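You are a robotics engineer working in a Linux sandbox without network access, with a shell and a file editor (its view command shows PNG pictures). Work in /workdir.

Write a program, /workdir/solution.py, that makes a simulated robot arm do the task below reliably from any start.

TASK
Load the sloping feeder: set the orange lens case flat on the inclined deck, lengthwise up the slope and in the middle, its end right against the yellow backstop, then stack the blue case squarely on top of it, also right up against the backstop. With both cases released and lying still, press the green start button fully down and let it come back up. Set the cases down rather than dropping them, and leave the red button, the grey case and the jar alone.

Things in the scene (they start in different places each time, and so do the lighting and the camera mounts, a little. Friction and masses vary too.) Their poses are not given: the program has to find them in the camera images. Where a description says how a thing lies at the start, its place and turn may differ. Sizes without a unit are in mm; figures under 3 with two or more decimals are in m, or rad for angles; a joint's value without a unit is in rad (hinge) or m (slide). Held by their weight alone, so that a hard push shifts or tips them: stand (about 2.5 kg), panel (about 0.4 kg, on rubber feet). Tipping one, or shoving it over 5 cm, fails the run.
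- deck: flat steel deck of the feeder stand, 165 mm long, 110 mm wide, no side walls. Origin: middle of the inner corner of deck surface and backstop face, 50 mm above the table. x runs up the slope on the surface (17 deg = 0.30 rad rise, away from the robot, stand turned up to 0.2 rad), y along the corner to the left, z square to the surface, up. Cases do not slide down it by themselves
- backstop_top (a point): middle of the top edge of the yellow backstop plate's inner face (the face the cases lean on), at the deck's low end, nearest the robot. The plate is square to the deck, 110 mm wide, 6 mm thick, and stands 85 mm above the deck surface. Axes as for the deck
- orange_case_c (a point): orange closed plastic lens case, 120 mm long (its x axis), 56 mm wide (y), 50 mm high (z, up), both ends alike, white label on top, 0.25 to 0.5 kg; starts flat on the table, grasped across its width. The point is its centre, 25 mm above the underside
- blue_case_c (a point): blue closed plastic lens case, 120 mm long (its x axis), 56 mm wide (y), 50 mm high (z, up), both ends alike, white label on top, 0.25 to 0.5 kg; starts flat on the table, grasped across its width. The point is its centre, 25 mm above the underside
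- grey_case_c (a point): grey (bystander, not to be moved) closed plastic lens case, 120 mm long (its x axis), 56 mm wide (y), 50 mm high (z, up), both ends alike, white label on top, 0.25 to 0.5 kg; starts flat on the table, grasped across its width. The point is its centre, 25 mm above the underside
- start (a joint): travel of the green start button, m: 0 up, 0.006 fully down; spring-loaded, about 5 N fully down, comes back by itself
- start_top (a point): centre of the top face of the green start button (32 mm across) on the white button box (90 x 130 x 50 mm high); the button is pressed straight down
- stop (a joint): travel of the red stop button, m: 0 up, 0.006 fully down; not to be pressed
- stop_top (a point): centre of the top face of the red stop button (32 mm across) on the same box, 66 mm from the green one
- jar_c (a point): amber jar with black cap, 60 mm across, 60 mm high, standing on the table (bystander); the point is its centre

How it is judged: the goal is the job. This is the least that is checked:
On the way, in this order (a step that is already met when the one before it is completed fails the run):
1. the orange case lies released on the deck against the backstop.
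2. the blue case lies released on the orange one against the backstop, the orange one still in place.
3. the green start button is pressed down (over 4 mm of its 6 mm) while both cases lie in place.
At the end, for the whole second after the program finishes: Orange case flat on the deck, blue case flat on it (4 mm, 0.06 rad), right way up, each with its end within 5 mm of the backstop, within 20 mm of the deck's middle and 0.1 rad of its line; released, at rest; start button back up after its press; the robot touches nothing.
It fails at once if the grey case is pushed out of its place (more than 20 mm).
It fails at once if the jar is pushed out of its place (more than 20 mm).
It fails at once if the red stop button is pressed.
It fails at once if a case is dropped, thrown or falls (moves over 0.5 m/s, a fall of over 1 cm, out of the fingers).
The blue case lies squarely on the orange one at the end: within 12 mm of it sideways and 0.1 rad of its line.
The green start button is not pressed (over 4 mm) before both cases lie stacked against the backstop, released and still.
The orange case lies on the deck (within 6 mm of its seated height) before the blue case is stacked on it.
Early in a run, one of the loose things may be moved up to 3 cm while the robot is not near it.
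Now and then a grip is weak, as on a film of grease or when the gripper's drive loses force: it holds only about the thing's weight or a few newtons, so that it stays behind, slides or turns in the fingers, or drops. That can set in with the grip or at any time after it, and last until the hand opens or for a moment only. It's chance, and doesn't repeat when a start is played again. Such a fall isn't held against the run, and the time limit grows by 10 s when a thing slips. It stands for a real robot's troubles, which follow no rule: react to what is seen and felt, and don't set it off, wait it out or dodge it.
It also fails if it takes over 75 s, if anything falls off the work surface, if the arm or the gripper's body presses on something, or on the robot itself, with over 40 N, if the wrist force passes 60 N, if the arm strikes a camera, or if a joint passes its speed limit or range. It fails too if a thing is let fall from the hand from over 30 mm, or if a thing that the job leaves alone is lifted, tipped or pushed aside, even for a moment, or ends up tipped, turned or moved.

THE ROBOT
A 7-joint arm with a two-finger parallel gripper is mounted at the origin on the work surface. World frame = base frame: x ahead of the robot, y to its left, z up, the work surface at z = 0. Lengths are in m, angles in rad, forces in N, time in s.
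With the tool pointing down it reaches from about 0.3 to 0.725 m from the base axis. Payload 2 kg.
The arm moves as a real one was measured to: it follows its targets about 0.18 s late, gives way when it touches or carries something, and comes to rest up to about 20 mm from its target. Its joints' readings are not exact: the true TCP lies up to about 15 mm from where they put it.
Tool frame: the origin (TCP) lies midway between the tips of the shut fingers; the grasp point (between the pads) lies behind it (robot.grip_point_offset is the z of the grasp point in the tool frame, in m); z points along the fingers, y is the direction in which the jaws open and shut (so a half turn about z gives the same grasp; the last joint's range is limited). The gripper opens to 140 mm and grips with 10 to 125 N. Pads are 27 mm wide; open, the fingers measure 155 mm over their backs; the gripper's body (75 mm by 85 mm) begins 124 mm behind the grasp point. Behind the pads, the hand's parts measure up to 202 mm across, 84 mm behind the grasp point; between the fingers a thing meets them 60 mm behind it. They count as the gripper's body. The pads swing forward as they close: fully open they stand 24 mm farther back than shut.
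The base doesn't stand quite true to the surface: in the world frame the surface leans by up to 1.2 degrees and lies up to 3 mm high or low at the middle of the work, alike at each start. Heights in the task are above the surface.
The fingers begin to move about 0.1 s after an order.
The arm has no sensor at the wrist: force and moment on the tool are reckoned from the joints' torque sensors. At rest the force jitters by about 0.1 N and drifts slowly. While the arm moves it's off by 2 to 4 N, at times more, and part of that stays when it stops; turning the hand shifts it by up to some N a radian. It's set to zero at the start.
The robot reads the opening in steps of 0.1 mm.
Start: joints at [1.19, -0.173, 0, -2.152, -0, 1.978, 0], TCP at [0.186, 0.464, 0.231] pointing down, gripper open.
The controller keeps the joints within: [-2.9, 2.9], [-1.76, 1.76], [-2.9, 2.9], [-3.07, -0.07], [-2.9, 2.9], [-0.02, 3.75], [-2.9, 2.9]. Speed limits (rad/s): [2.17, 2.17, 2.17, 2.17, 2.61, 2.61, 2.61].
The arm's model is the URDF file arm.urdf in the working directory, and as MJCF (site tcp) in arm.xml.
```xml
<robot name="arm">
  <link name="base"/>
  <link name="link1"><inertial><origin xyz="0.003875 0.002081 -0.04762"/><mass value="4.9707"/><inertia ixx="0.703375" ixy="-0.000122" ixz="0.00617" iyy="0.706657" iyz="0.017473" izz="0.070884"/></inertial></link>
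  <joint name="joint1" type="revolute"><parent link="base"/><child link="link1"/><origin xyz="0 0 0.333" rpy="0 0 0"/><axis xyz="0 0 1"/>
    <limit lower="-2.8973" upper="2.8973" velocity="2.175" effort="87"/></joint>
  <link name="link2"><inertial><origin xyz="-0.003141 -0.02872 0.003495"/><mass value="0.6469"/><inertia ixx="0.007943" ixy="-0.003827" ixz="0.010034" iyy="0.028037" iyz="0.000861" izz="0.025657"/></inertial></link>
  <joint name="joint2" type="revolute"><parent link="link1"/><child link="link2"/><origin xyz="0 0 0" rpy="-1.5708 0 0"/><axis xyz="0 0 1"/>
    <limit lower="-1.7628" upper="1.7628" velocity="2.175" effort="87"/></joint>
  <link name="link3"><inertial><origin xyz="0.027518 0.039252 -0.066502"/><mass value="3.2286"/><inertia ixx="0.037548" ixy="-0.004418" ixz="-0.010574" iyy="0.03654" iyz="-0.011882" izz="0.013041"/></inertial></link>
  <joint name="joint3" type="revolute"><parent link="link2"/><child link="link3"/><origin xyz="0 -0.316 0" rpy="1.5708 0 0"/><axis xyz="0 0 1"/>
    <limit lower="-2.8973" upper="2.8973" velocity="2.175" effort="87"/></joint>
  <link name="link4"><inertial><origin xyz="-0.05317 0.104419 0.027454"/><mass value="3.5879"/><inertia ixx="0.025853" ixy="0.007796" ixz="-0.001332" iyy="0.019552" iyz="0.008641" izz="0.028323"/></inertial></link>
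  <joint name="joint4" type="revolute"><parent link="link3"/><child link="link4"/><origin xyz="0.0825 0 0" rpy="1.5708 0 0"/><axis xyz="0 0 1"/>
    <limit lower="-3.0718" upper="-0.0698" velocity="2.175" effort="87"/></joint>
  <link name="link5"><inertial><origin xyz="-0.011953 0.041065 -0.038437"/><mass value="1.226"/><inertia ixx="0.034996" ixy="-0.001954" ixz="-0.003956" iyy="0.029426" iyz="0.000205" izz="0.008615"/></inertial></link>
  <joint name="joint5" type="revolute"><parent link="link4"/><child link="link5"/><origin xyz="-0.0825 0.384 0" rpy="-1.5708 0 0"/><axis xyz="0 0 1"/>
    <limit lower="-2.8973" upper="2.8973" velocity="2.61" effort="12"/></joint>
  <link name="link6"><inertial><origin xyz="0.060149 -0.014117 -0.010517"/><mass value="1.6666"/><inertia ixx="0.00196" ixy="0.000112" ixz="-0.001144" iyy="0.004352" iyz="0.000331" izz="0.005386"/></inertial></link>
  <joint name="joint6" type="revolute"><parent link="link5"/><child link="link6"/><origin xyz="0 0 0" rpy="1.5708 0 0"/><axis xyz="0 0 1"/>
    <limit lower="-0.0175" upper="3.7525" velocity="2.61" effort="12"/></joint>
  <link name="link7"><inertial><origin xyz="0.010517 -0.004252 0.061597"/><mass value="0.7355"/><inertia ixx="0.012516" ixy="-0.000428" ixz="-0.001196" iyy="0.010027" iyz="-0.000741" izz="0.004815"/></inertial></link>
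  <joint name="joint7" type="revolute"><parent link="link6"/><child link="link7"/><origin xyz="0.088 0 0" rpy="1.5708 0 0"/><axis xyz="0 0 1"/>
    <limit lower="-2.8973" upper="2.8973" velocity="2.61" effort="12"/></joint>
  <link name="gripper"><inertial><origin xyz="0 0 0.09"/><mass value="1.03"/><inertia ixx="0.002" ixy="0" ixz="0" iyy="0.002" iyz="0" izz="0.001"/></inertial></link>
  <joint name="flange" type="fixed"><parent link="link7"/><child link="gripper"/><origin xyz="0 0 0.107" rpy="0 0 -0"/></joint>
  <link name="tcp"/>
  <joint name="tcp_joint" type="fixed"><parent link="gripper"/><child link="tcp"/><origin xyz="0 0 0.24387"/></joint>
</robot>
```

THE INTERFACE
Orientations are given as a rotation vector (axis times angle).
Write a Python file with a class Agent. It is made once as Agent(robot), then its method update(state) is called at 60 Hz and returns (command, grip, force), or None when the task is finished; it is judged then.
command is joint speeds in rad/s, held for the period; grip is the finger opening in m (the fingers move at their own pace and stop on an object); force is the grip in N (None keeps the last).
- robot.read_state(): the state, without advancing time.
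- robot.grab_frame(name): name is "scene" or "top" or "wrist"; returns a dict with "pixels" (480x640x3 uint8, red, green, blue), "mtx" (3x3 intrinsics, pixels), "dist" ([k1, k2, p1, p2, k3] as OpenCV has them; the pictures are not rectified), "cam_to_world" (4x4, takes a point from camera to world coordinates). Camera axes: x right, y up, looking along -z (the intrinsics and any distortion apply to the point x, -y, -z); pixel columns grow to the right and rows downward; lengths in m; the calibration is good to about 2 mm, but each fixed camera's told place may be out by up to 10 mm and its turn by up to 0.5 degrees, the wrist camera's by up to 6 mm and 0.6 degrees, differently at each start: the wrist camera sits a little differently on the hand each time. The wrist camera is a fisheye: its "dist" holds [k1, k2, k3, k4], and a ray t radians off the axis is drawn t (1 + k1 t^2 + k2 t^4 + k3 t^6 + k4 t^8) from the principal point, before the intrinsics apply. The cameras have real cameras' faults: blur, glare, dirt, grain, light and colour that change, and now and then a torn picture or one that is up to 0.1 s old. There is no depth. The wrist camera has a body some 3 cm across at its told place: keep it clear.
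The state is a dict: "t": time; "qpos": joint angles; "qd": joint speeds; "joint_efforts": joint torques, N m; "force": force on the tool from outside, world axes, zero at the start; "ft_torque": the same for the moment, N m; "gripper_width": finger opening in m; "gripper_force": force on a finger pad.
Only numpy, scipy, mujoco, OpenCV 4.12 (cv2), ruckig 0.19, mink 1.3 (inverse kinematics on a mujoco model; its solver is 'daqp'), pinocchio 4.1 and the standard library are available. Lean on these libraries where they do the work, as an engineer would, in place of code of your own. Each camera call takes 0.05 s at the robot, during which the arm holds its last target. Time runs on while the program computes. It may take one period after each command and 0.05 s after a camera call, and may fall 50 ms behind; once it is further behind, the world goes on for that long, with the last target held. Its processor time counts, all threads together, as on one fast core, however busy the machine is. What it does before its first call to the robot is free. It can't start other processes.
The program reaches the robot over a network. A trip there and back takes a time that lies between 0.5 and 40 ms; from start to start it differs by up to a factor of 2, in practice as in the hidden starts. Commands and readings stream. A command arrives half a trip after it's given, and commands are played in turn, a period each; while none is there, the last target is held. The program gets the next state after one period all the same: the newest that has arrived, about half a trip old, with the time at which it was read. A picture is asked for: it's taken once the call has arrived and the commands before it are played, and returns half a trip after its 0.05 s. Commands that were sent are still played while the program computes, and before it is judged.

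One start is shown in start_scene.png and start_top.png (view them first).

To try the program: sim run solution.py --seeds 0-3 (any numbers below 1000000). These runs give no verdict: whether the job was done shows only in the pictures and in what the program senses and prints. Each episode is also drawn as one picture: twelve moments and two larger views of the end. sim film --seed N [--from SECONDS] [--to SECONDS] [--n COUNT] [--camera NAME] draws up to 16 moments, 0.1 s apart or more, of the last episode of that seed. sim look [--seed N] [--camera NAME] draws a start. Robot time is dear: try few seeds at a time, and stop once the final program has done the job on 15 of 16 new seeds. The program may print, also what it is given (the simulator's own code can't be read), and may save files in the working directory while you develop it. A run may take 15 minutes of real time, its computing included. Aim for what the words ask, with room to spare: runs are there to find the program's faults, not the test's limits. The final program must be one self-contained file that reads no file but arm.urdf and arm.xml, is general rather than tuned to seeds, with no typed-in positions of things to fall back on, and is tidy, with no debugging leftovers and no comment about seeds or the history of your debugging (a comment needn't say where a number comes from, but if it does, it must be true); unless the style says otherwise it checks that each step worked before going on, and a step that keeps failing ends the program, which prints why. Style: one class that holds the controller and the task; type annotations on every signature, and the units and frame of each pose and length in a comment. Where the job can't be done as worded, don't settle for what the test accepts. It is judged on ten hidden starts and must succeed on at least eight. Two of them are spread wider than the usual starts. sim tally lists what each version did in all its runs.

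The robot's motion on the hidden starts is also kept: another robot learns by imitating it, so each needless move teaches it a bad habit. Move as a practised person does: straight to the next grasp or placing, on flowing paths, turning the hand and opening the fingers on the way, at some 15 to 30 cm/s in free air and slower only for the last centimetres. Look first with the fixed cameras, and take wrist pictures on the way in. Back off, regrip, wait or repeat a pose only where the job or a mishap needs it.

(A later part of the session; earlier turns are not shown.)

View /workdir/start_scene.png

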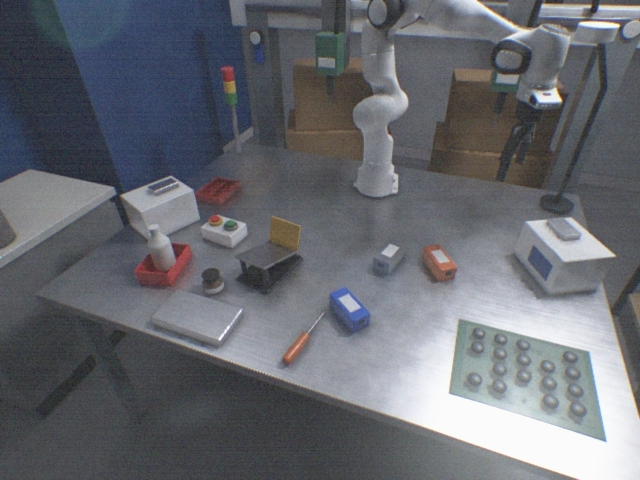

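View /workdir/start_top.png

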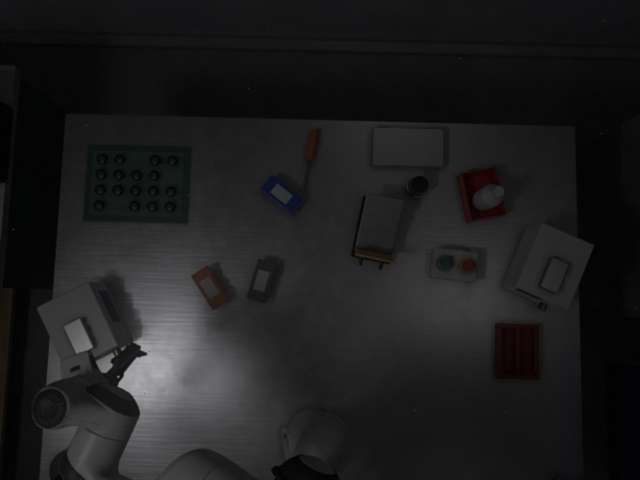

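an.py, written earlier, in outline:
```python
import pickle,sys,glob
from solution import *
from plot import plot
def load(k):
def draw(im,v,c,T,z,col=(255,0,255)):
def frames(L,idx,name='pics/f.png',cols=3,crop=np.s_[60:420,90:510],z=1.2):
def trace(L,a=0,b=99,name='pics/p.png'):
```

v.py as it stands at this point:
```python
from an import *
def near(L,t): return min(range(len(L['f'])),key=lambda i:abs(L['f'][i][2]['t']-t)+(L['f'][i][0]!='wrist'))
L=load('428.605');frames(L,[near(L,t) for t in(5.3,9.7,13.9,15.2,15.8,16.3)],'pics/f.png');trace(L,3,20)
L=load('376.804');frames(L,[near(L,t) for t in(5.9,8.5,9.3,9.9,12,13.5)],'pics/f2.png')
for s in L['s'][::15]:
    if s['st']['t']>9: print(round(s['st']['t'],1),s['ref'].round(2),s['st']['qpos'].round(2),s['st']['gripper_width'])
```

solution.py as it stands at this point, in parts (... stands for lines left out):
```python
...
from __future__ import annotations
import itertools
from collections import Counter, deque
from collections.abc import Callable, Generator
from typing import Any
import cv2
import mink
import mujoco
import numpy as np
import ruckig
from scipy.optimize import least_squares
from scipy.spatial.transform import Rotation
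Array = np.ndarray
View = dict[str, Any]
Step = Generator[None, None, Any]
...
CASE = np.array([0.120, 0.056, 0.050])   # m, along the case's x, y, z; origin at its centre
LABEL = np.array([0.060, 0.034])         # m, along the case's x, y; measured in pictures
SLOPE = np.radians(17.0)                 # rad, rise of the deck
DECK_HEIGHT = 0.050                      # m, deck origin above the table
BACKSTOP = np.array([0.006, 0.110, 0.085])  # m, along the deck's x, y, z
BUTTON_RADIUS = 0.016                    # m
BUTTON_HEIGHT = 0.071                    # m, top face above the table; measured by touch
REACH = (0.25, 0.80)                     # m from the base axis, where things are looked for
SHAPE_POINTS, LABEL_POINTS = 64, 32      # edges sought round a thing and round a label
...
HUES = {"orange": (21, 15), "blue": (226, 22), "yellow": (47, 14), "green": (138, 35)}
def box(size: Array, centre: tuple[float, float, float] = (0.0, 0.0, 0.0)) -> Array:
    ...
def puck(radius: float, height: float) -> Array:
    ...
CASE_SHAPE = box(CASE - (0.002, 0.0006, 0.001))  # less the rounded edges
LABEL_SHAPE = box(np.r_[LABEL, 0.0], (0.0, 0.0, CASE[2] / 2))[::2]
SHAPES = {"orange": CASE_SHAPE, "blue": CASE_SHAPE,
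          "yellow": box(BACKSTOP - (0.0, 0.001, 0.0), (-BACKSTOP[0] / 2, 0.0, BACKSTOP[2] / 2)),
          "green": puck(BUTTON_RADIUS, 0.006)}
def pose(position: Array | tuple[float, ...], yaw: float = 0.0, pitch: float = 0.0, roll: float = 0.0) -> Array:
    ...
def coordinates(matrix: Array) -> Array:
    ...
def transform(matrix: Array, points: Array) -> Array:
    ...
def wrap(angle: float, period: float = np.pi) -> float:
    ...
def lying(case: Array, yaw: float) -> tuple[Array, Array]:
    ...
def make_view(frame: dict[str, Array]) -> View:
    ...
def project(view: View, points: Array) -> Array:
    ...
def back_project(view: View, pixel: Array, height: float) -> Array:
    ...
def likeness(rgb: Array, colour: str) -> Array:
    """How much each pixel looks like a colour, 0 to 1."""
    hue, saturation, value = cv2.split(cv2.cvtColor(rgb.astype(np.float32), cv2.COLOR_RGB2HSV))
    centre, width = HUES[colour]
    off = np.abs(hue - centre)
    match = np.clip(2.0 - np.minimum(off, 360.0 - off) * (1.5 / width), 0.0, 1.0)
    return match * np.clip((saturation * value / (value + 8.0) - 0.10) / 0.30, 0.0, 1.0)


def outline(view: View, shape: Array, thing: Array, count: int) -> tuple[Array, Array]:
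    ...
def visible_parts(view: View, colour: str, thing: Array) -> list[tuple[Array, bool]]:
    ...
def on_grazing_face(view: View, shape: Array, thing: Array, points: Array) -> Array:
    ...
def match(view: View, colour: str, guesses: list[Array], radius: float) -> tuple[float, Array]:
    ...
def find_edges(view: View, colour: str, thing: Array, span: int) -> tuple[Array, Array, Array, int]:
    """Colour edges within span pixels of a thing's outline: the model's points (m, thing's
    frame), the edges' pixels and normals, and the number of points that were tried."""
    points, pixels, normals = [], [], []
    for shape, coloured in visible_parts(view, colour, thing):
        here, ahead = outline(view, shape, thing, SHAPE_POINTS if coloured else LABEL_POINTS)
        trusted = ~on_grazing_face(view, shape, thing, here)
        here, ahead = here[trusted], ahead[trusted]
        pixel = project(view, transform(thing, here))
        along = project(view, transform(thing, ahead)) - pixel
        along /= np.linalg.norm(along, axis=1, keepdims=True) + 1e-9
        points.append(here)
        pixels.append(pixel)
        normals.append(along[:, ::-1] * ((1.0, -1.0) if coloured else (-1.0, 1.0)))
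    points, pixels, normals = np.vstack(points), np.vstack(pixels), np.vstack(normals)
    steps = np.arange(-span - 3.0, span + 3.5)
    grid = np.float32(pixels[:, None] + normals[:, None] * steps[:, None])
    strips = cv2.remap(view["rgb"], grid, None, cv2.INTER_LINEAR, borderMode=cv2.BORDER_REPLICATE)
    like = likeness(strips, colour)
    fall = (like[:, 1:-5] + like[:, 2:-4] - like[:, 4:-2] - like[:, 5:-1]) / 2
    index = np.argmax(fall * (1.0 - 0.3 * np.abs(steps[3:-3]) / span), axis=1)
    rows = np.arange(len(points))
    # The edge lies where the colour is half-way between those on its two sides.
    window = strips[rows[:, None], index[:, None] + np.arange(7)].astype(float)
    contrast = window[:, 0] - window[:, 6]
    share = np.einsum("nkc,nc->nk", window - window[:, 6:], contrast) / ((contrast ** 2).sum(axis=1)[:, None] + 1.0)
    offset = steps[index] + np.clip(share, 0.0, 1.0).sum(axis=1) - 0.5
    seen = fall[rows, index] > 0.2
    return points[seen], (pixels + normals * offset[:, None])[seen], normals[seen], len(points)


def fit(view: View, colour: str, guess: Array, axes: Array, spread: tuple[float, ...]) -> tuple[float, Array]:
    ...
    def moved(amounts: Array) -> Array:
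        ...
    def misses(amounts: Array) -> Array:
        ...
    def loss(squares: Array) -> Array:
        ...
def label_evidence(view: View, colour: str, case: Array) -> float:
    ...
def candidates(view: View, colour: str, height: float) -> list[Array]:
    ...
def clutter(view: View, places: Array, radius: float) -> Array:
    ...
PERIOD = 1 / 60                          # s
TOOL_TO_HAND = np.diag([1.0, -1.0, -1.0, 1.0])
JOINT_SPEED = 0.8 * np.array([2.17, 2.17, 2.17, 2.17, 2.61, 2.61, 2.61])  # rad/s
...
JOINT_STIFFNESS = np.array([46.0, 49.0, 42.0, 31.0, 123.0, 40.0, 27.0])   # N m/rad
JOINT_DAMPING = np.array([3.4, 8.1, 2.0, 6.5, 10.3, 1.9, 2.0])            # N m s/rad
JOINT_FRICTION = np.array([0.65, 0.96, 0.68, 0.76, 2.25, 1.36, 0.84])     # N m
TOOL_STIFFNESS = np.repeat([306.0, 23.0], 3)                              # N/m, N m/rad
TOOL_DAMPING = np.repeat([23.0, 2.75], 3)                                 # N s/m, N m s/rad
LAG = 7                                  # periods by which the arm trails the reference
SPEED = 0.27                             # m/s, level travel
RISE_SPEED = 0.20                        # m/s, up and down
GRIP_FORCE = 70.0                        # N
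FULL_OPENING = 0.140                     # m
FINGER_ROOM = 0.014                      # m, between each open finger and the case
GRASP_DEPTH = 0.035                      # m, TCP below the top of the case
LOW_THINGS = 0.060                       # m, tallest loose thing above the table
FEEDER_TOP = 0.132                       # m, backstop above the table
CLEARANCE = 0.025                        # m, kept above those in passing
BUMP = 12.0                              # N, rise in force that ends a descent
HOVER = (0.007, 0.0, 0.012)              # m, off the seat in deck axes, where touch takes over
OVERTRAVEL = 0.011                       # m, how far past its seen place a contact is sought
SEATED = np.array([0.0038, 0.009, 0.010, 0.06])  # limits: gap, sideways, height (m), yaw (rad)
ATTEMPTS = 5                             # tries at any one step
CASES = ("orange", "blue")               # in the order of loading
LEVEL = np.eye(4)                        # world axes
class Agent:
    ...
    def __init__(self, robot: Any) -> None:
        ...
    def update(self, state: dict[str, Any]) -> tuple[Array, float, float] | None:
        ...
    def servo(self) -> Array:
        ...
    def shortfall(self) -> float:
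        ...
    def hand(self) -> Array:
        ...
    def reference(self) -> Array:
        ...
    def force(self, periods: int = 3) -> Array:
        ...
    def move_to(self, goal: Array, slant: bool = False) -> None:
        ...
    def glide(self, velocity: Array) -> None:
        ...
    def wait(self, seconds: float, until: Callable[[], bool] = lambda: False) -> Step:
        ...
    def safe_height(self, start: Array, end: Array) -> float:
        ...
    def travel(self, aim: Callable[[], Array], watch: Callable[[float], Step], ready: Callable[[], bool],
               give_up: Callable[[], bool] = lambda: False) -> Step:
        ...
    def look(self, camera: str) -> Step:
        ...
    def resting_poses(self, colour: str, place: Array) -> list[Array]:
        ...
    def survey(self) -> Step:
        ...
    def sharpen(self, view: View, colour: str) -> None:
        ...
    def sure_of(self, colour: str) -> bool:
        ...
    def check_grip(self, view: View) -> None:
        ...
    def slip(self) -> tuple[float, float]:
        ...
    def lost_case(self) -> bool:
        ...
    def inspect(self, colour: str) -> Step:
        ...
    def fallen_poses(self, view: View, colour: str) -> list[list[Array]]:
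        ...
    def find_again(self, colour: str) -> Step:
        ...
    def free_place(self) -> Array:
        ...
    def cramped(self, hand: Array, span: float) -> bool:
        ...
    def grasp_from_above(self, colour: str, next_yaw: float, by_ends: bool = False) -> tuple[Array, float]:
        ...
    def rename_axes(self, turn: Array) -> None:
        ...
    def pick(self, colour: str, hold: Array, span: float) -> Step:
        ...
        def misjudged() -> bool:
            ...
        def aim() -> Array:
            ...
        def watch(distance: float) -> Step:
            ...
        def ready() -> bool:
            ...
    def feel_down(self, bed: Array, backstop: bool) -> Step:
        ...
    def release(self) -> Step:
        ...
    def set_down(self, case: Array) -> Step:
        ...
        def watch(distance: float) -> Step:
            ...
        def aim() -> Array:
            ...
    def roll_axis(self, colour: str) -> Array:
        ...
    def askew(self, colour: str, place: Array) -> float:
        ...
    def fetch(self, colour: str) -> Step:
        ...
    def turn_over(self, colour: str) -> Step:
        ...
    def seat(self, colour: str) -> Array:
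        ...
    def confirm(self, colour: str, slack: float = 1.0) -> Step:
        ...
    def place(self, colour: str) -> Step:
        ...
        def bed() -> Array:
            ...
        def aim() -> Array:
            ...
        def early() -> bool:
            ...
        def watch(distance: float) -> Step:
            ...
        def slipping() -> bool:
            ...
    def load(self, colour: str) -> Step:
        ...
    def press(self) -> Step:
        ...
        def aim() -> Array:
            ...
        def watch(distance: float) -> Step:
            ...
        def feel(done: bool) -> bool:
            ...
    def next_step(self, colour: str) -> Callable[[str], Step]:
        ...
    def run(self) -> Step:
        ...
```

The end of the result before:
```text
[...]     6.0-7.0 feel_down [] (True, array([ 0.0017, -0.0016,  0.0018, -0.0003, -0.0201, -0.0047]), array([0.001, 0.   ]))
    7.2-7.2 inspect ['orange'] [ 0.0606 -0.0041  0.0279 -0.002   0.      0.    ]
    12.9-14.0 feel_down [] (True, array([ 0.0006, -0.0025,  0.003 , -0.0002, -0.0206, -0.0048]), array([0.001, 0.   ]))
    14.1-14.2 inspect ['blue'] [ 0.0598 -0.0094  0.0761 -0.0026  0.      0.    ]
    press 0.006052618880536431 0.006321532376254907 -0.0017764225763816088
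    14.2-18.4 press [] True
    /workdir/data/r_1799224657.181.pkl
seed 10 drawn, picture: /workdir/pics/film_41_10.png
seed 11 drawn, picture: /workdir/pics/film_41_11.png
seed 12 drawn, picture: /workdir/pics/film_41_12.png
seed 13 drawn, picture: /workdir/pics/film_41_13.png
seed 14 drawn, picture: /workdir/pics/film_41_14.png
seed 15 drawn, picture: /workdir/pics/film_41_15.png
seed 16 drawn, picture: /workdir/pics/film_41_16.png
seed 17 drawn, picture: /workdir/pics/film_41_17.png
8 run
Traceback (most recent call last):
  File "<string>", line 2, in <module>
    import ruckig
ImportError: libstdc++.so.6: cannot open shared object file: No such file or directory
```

```bash
cd /workdir; cat > v.py <<'E'
from an import *
def near(L,t): return min(range(len(L['f'])),key=lambda i:abs(L['f'][i][2]['t']-t)+(L['f'][i][0]!='wrist'))
L=load('583.900');frames(L,[3,4,5,6,7,8],'pics/f.png');trace(L,0,7)
L['fit']=L['fit'][:16];fits(L)
L=load('692.011');frames(L,[near(L,t) for t in(6.3,8.1,13.4,14.8,14.9,19.6)],'pics/f2.png',crop=np.s_[150:350,200:400],z=2.5)
L['fit']=[f for f in L['fit'] if 5.3<L['f'][f[0]][2]['t']<15.1 and f[1]=='yellow'];fits(L)
E
python v.py
```

View /workdir/pics/f.png

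View /workdir/pics/p.png

View /workdir/pics/f2.png

```text
1 0.13 orange 1.00 [0.419  0.2149 0.025  2.8701 0.     0.    ] 
1 0.13 orange 0.97 [0.4249 0.2117 0.025  2.892  0.     0.    ] 
1 0.13 blue   1.00 [0.5244 0.0392 0.025  1.651  0.     0.    ] 
1 0.13 blue   0.74 [0.5298 0.037  0.025  1.7089 0.     0.    ] 
1 0.13 yellow 0.56 [ 0.4096 -0.1857  0.05   -0.2256 -0.2967  0.    ] 
1 0.13 yellow 0.88 [ 0.4151 -0.1879  0.05   -0.2158 -0.2967  0.    ] 
1 0.13 green  0.92 [ 0.493  -0.3445  0.0694  0.      0.      0.    ] 
1 0.13 green  0.81 [ 0.4999 -0.3467  0.071   0.      0.      0.    ] 
3 1.31 orange 0.71 [0.4381 0.2325 0.027  2.8666 0.     0.    ] [ 0.0502 -0.1996 -0.1417  0.0039]
4 1.57 orange 0.34 [0.443  0.2311 0.0179 2.9406 0.     0.    ] [ 0.0893 -0.1137 -0.1258  0.0041]
5 1.82 orange 0.63 [0.4405 0.2259 0.0268 2.8538 0.     0.    ] [ 0.064  -0.0527 -0.0914  0.0034]
6 2.07 orange 0.71 [0.4405 0.2259 0.0268 2.8682 0.     0.    ] [ 0.0205 -0.0171 -0.0693 -0.0007]
7 2.32 orange 0.81 [0.4462 0.2028 0.0262 2.8591 0.     0.    ] [ 0.0155 -0.0241 -0.0335  0.0001]
8 2.43 orange 0.77 [ 0.4458  0.2023  0.0261  2.8567 -0.0115  0.005 ] [ 0.0129 -0.0237 -0.0178 -0.0107]
10 2.57 orange 0.83 [ 0.4478  0.2022  0.025   2.867   0.0003 -0.0051] 
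10 2.57 orange 0.84 [0.4434 0.2026 0.028  2.8676 0.0008 1.5728] 
16 5.49 yellow 0.71 [ 0.5775 -0.0152  0.05   -0.1573 -0.2967 -0.    ] [-0.0783 -0.0124 -0.127  -0.0161]
17 5.74 yellow 0.74 [ 0.5774 -0.0153  0.05   -0.1642 -0.2967  0.    ] [-0.0848 -0.0159 -0.1256 -0.0028]
18 5.99 yellow 0.71 [ 0.5774 -0.0153  0.05   -0.17   -0.2967  0.    ] [-0.0914 -0.0024 -0.1233 -0.002 ]
19 6.24 yellow 0.77 [ 0.5769 -0.0153  0.0499 -0.1644 -0.2967  0.    ] [-0.0895 -0.0061 -0.1048 -0.0023]
20 6.49 yellow 0.68 [ 0.5766 -0.0145  0.0499 -0.164  -0.2967 -0.    ] [-0.074  -0.0061 -0.0616 -0.0327]
21 8.11 yellow 0.57 [ 0.5764 -0.0113  0.0498 -0.1703 -0.2967  0.    ] [-0.0626 -0.0036 -0.0214  0.012 ]
32 11.97 yellow 0.00 [ 0.5023 -0.0399  0.0499 -0.164  -0.2967 -0.    ] [ 0.0269 -0.1058 -0.1395 -0.1649]
33 12.22 yellow 0.00 [ 0.5096 -0.0545  0.0499  0.036  -0.2967  0.    ] [-0.0464 -0.0971 -0.1392 -0.1133]
34 12.47 yellow 0.39 [ 0.5776 -0.0037  0.0499 -0.1409 -0.2967  0.    ] [-0.0692 -0.0011 -0.1336 -0.0257]
35 12.72 yellow 0.74 [ 0.5774 -0.0152  0.0499 -0.1676 -0.2967  0.    ] [-0.0832 -0.0026 -0.1277 -0.0018]
36 12.97 yellow 0.71 [ 0.5775 -0.0149  0.0499 -0.1636 -0.2967 -0.    ] [-0.0843 -0.0036 -0.1284  0.0001]
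37 13.22 yellow 0.71 [ 0.5774 -0.0152  0.0499 -0.1673 -0.2967  0.    ] [-0.0879 -0.0077 -0.1301  0.0053]
38 13.47 yellow 0.71 [ 0.5772 -0.0149  0.0499 -0.1681 -0.2967  0.    ] [-0.0776 -0.0043 -0.1099 -0.0063]
39 14.82 yellow 0.52 [ 0.5763 -0.0134  0.0498 -0.1925 -0.2967  0.    ] [-0.0639 -0.0036 -0.0727  0.0159]
40 14.90 yellow 0.45 [ 0.5769 -0.0131  0.0498 -0.1787 -0.2967  0.    ] [-0.0611 -0.0031 -0.0709  0.0126]
41 14.97 yellow 0.45 [ 0.5771 -0.0131  0.0493 -0.1843 -0.2967  0.    ] [-0.0604 -0.0031 -0.0704  0.0124]
```

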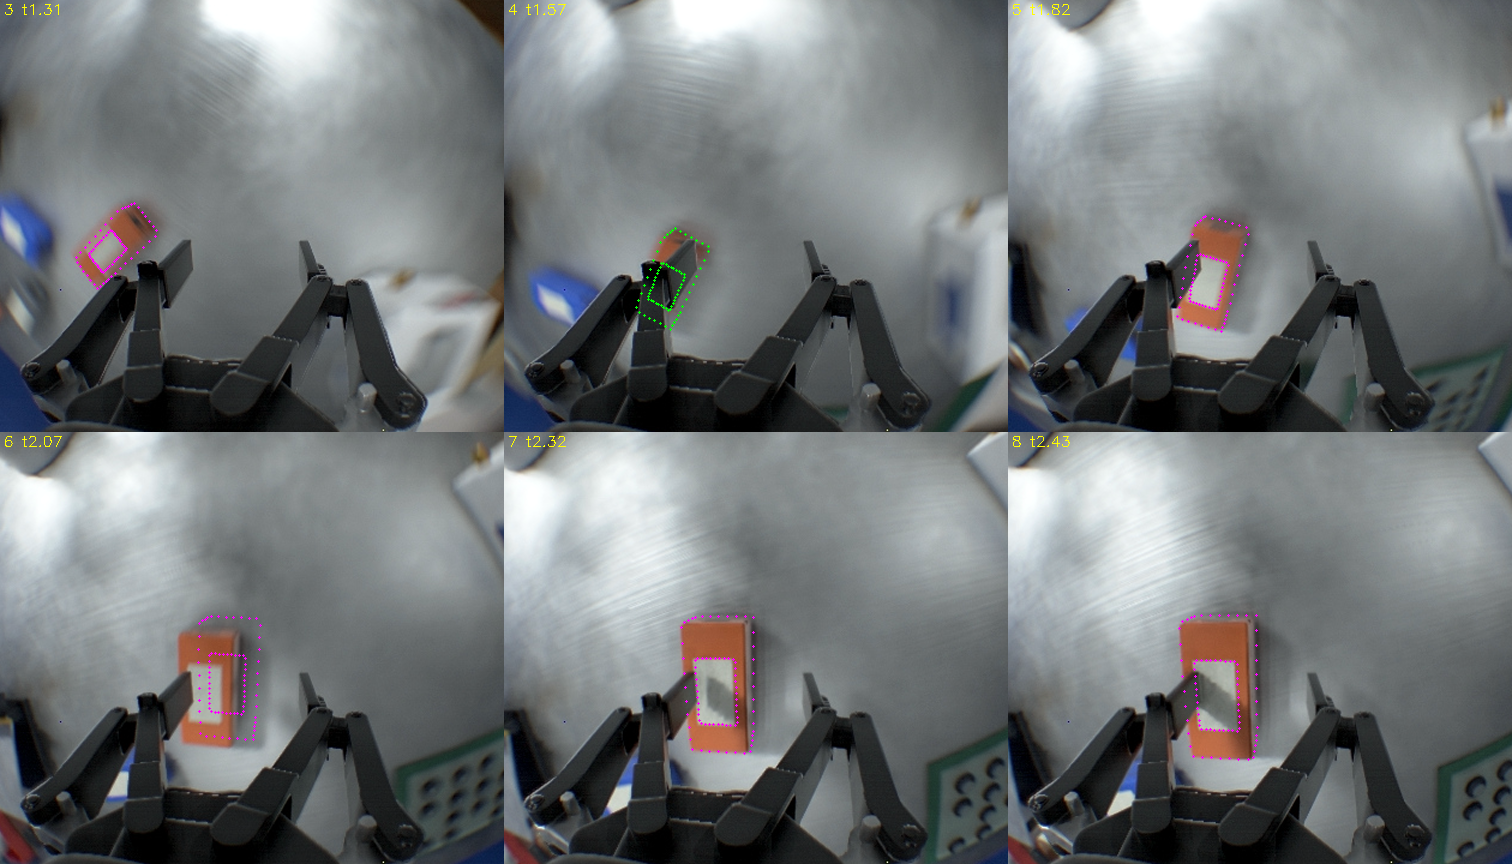

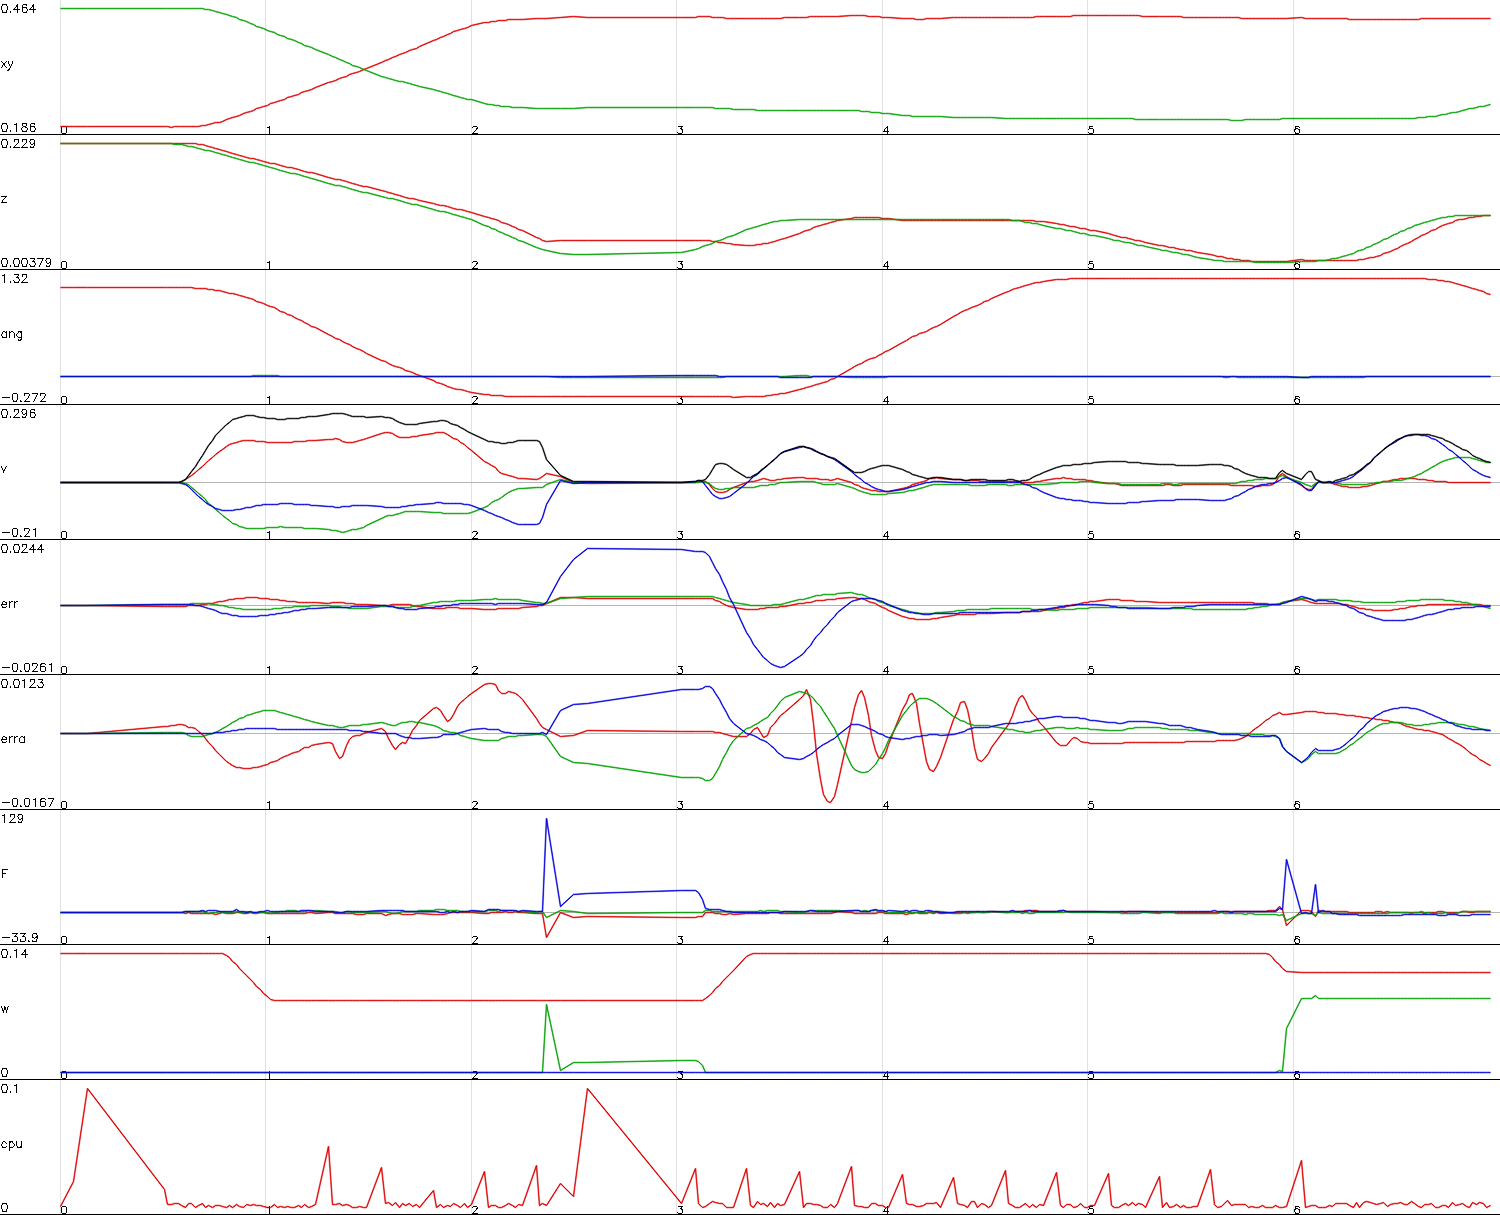

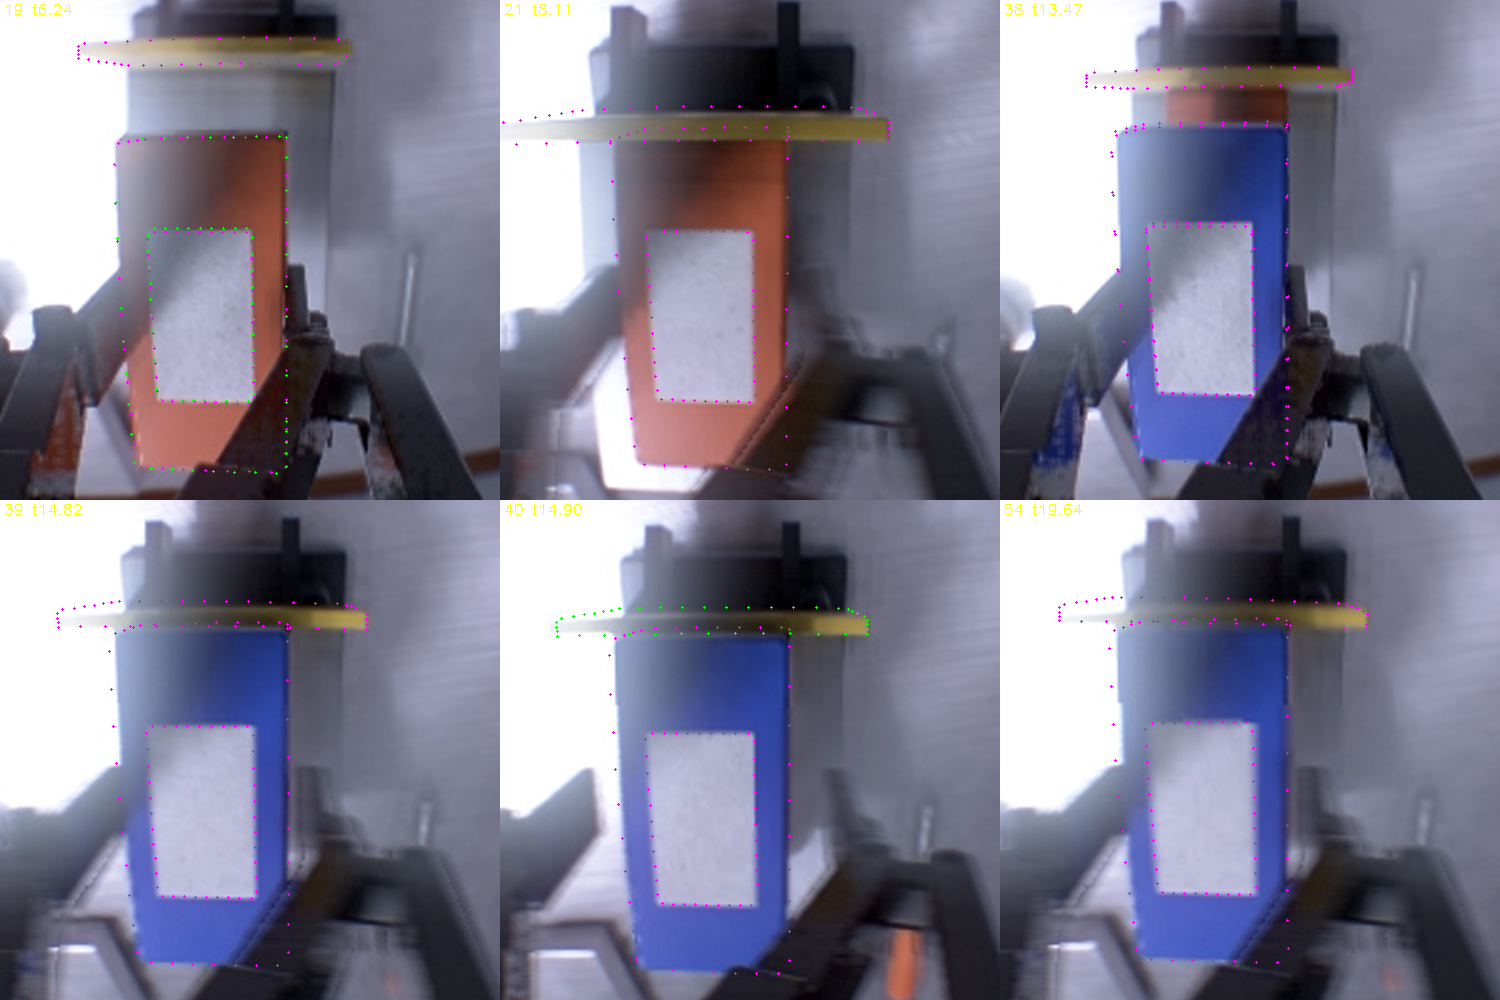

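```bash
cd /workdir; cat > v.py <<'E'
from an import *
import solution,sys
src=open('solution.py').read()
logs={k:load(k) for k in['692.011','583.900','260.239','657.181','540.708']}
for off,sc,fall in[(.10,.30,.2),(.10,.30,.1),(.05,.30,.12),(.04,.25,.12)]:
  ns={};exec(src.replace('- 0.10) / 0.30',f'- {off}) / {sc}').replace('index] > 0.2',f'index] > {fall}'),ns)
  print(off,sc,fall)
  for key,L in logs.items():
    Y=[];C=[]
    for k,c,g,q0,T0,sp in L['fit']:
      n,f,st=L['f'][k]
      if n!='wrist' or st['t']>(18 if key!='583.900' else 25):continue
      v=make_view(f);hand=v['pose']@np.linalg.inv(L['mount'])
      if c=='yellow' and abs((np.linalg.inv(hand)@T0)[1,3])<.03 and q0>.3:
        s,g=ns['match'](v,c,[g],.03);q,T=ns['fit'](v,c,g,LEVEL,(.02,.02,.01,0,0,.2));Y.append([s,q,*coordinates(T)[:4]*1e3])
      if c in CASES and sp==(0.01, 0.005, 0.01, 0, 0.1, 0) and k%2 and q0>.3 and (key!='583.900' or st['t']>11):
        q,T=ns['fit'](v,c,T0,hand,sp);C.append([q,coordinates(np.linalg.inv(hand)@T)[4]])
    Y=np.array(Y);C=np.array(C);print('  ',key,len(Y),Y.mean(0).round(2),Y[:,:2].min(0).round(2),Y.std(0)[2:].round(1),'|',C.mean(0).round(3),C[:,0].min().round(2),C[:,1].std().round(3))
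E
OMP_NUM_THREADS=1 python v.py
```

```text
0.1 0.3 0.2
   692.011 17 [   0.72    0.57  578.28   -7.8    49.89 -164.13] [0.51 0.  ] [ 2.4 13.4  0.1  7.6] | [ 0.564 -0.03 ] 0.48 0.02
   583.900 7 [   0.81    0.96  423.2  -188.59   48.41 -180.64] [0.7  0.87] [0.5 1.2 0.9 3.3] | [ 0.787 -0.006] 0.73 0.014
   260.239 8 [   0.87    0.99  520.07 -170.33   53.85  194.6 ] [0.83 0.95] [0.2 1.1 0.4 2. ] | [ 0.779 -0.001] 0.67 0.005
   657.181 9 [   0.85    0.92  530.53 -124.58   54.41  -42.53] [0.73 0.41] [ 1.   1.4  1.8 19.7] | [ 0.736 -0.006] 0.68 0.006
   540.708 7 [   0.86    0.95  596.54  -57.4    53.42 -125.28] [0.84 0.86] [0.8 1.1 2.9 6. ] | [ 0.775 -0.014] 0.73 0.008
0.1 0.3 0.1
   692.011 17 [   0.72    0.62  578.16   -8.53   50.1  -163.15] [0.51 0.  ] [ 2.5 13.5  0.6  9.2] | [ 0.602 -0.039] 0.5 0.025
   583.900 7 [   0.81    0.97  423.17 -188.53   48.6  -180.9 ] [0.7  0.87] [0.4 1.1 0.7 3.1] | [ 0.799 -0.005] 0.75 0.015
   260.239 8 [   0.87    0.99  520.06 -170.32   53.87  194.57] [0.83 0.95] [0.2 1.1 0.4 2. ] | [ 0.781 -0.001] 0.67 0.006
   657.181 9 [   0.85    0.92  530.93 -125.29   53.2   -41.48] [0.73 0.48] [ 0.6  1.8  2.4 23. ] | [ 0.736 -0.006] 0.68 0.006
   540.708 7 [   0.86    0.95  596.56  -57.4    53.33 -125.16] [0.84 0.86] [0.7 1.1 2.8 6. ] | [ 0.796 -0.013] 0.76 0.009
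0.05 0.3 0.12
   692.011 17 [   0.67    0.68  577.82   -8.49   51.38 -164.  ] [0.47 0.  ] [ 2.6 13.5  1.6  5.9] | [ 0.639 -0.046] 0.55 0.028
   583.900 7 [   0.82    0.98  423.04 -188.21   49.67 -180.17] [0.72 0.94] [0.5 0.7 1.6 2.1] | [ 0.803 -0.006] 0.77 0.015
   260.239 8 [   0.89    0.99  519.95 -170.25   54.27  194.25] [0.84 0.97] [0.2 1.1 0.7 2. ] | [0.778 0.001] 0.69 0.005
   657.181 9 [   0.84    0.93  530.46 -124.43   54.73  -43.36] [0.7  0.55] [ 1.   1.5  1.7 19.9] | [ 0.74  -0.004] 0.69 0.006
   540.708 7 [   0.86    0.94  596.39  -57.36   54.21 -125.  ] [0.85 0.83] [0.9 1.2 3.4 5.4] | [ 0.796 -0.014] 0.76 0.01
0.04 0.25 0.12
   692.011 17 [   0.63    0.72  577.79   -8.45   51.62 -164.21] [0.44 0.  ] [ 2.6 13.5  2.   5.7] | [ 0.649 -0.055] 0.56 0.032
   583.900 7 [   0.82    0.98  423.02 -188.14   49.95 -180.15] [0.72 0.9 ] [0.6 0.7 2.1 1.9] | [ 0.806 -0.01 ] 0.76 0.015
   260.239 8 [   0.89    0.99  519.82 -170.2    54.8   194.37] [0.84 0.95] [0.2 1.1 1.  2.2] | [0.779 0.002] 0.69 0.005
   657.181 9 [   0.82    0.94  529.98 -124.28   56.57  -42.37] [0.67 0.59] [ 2.   1.5  4.9 21.8] | [ 0.735 -0.005] 0.68 0.008
   540.708 7 [   0.85    0.93  596.22  -57.34   54.78 -125.31] [0.84 0.81] [0.9 1.2 3.2 6.3] | [ 0.788 -0.011] 0.76 0.012
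```

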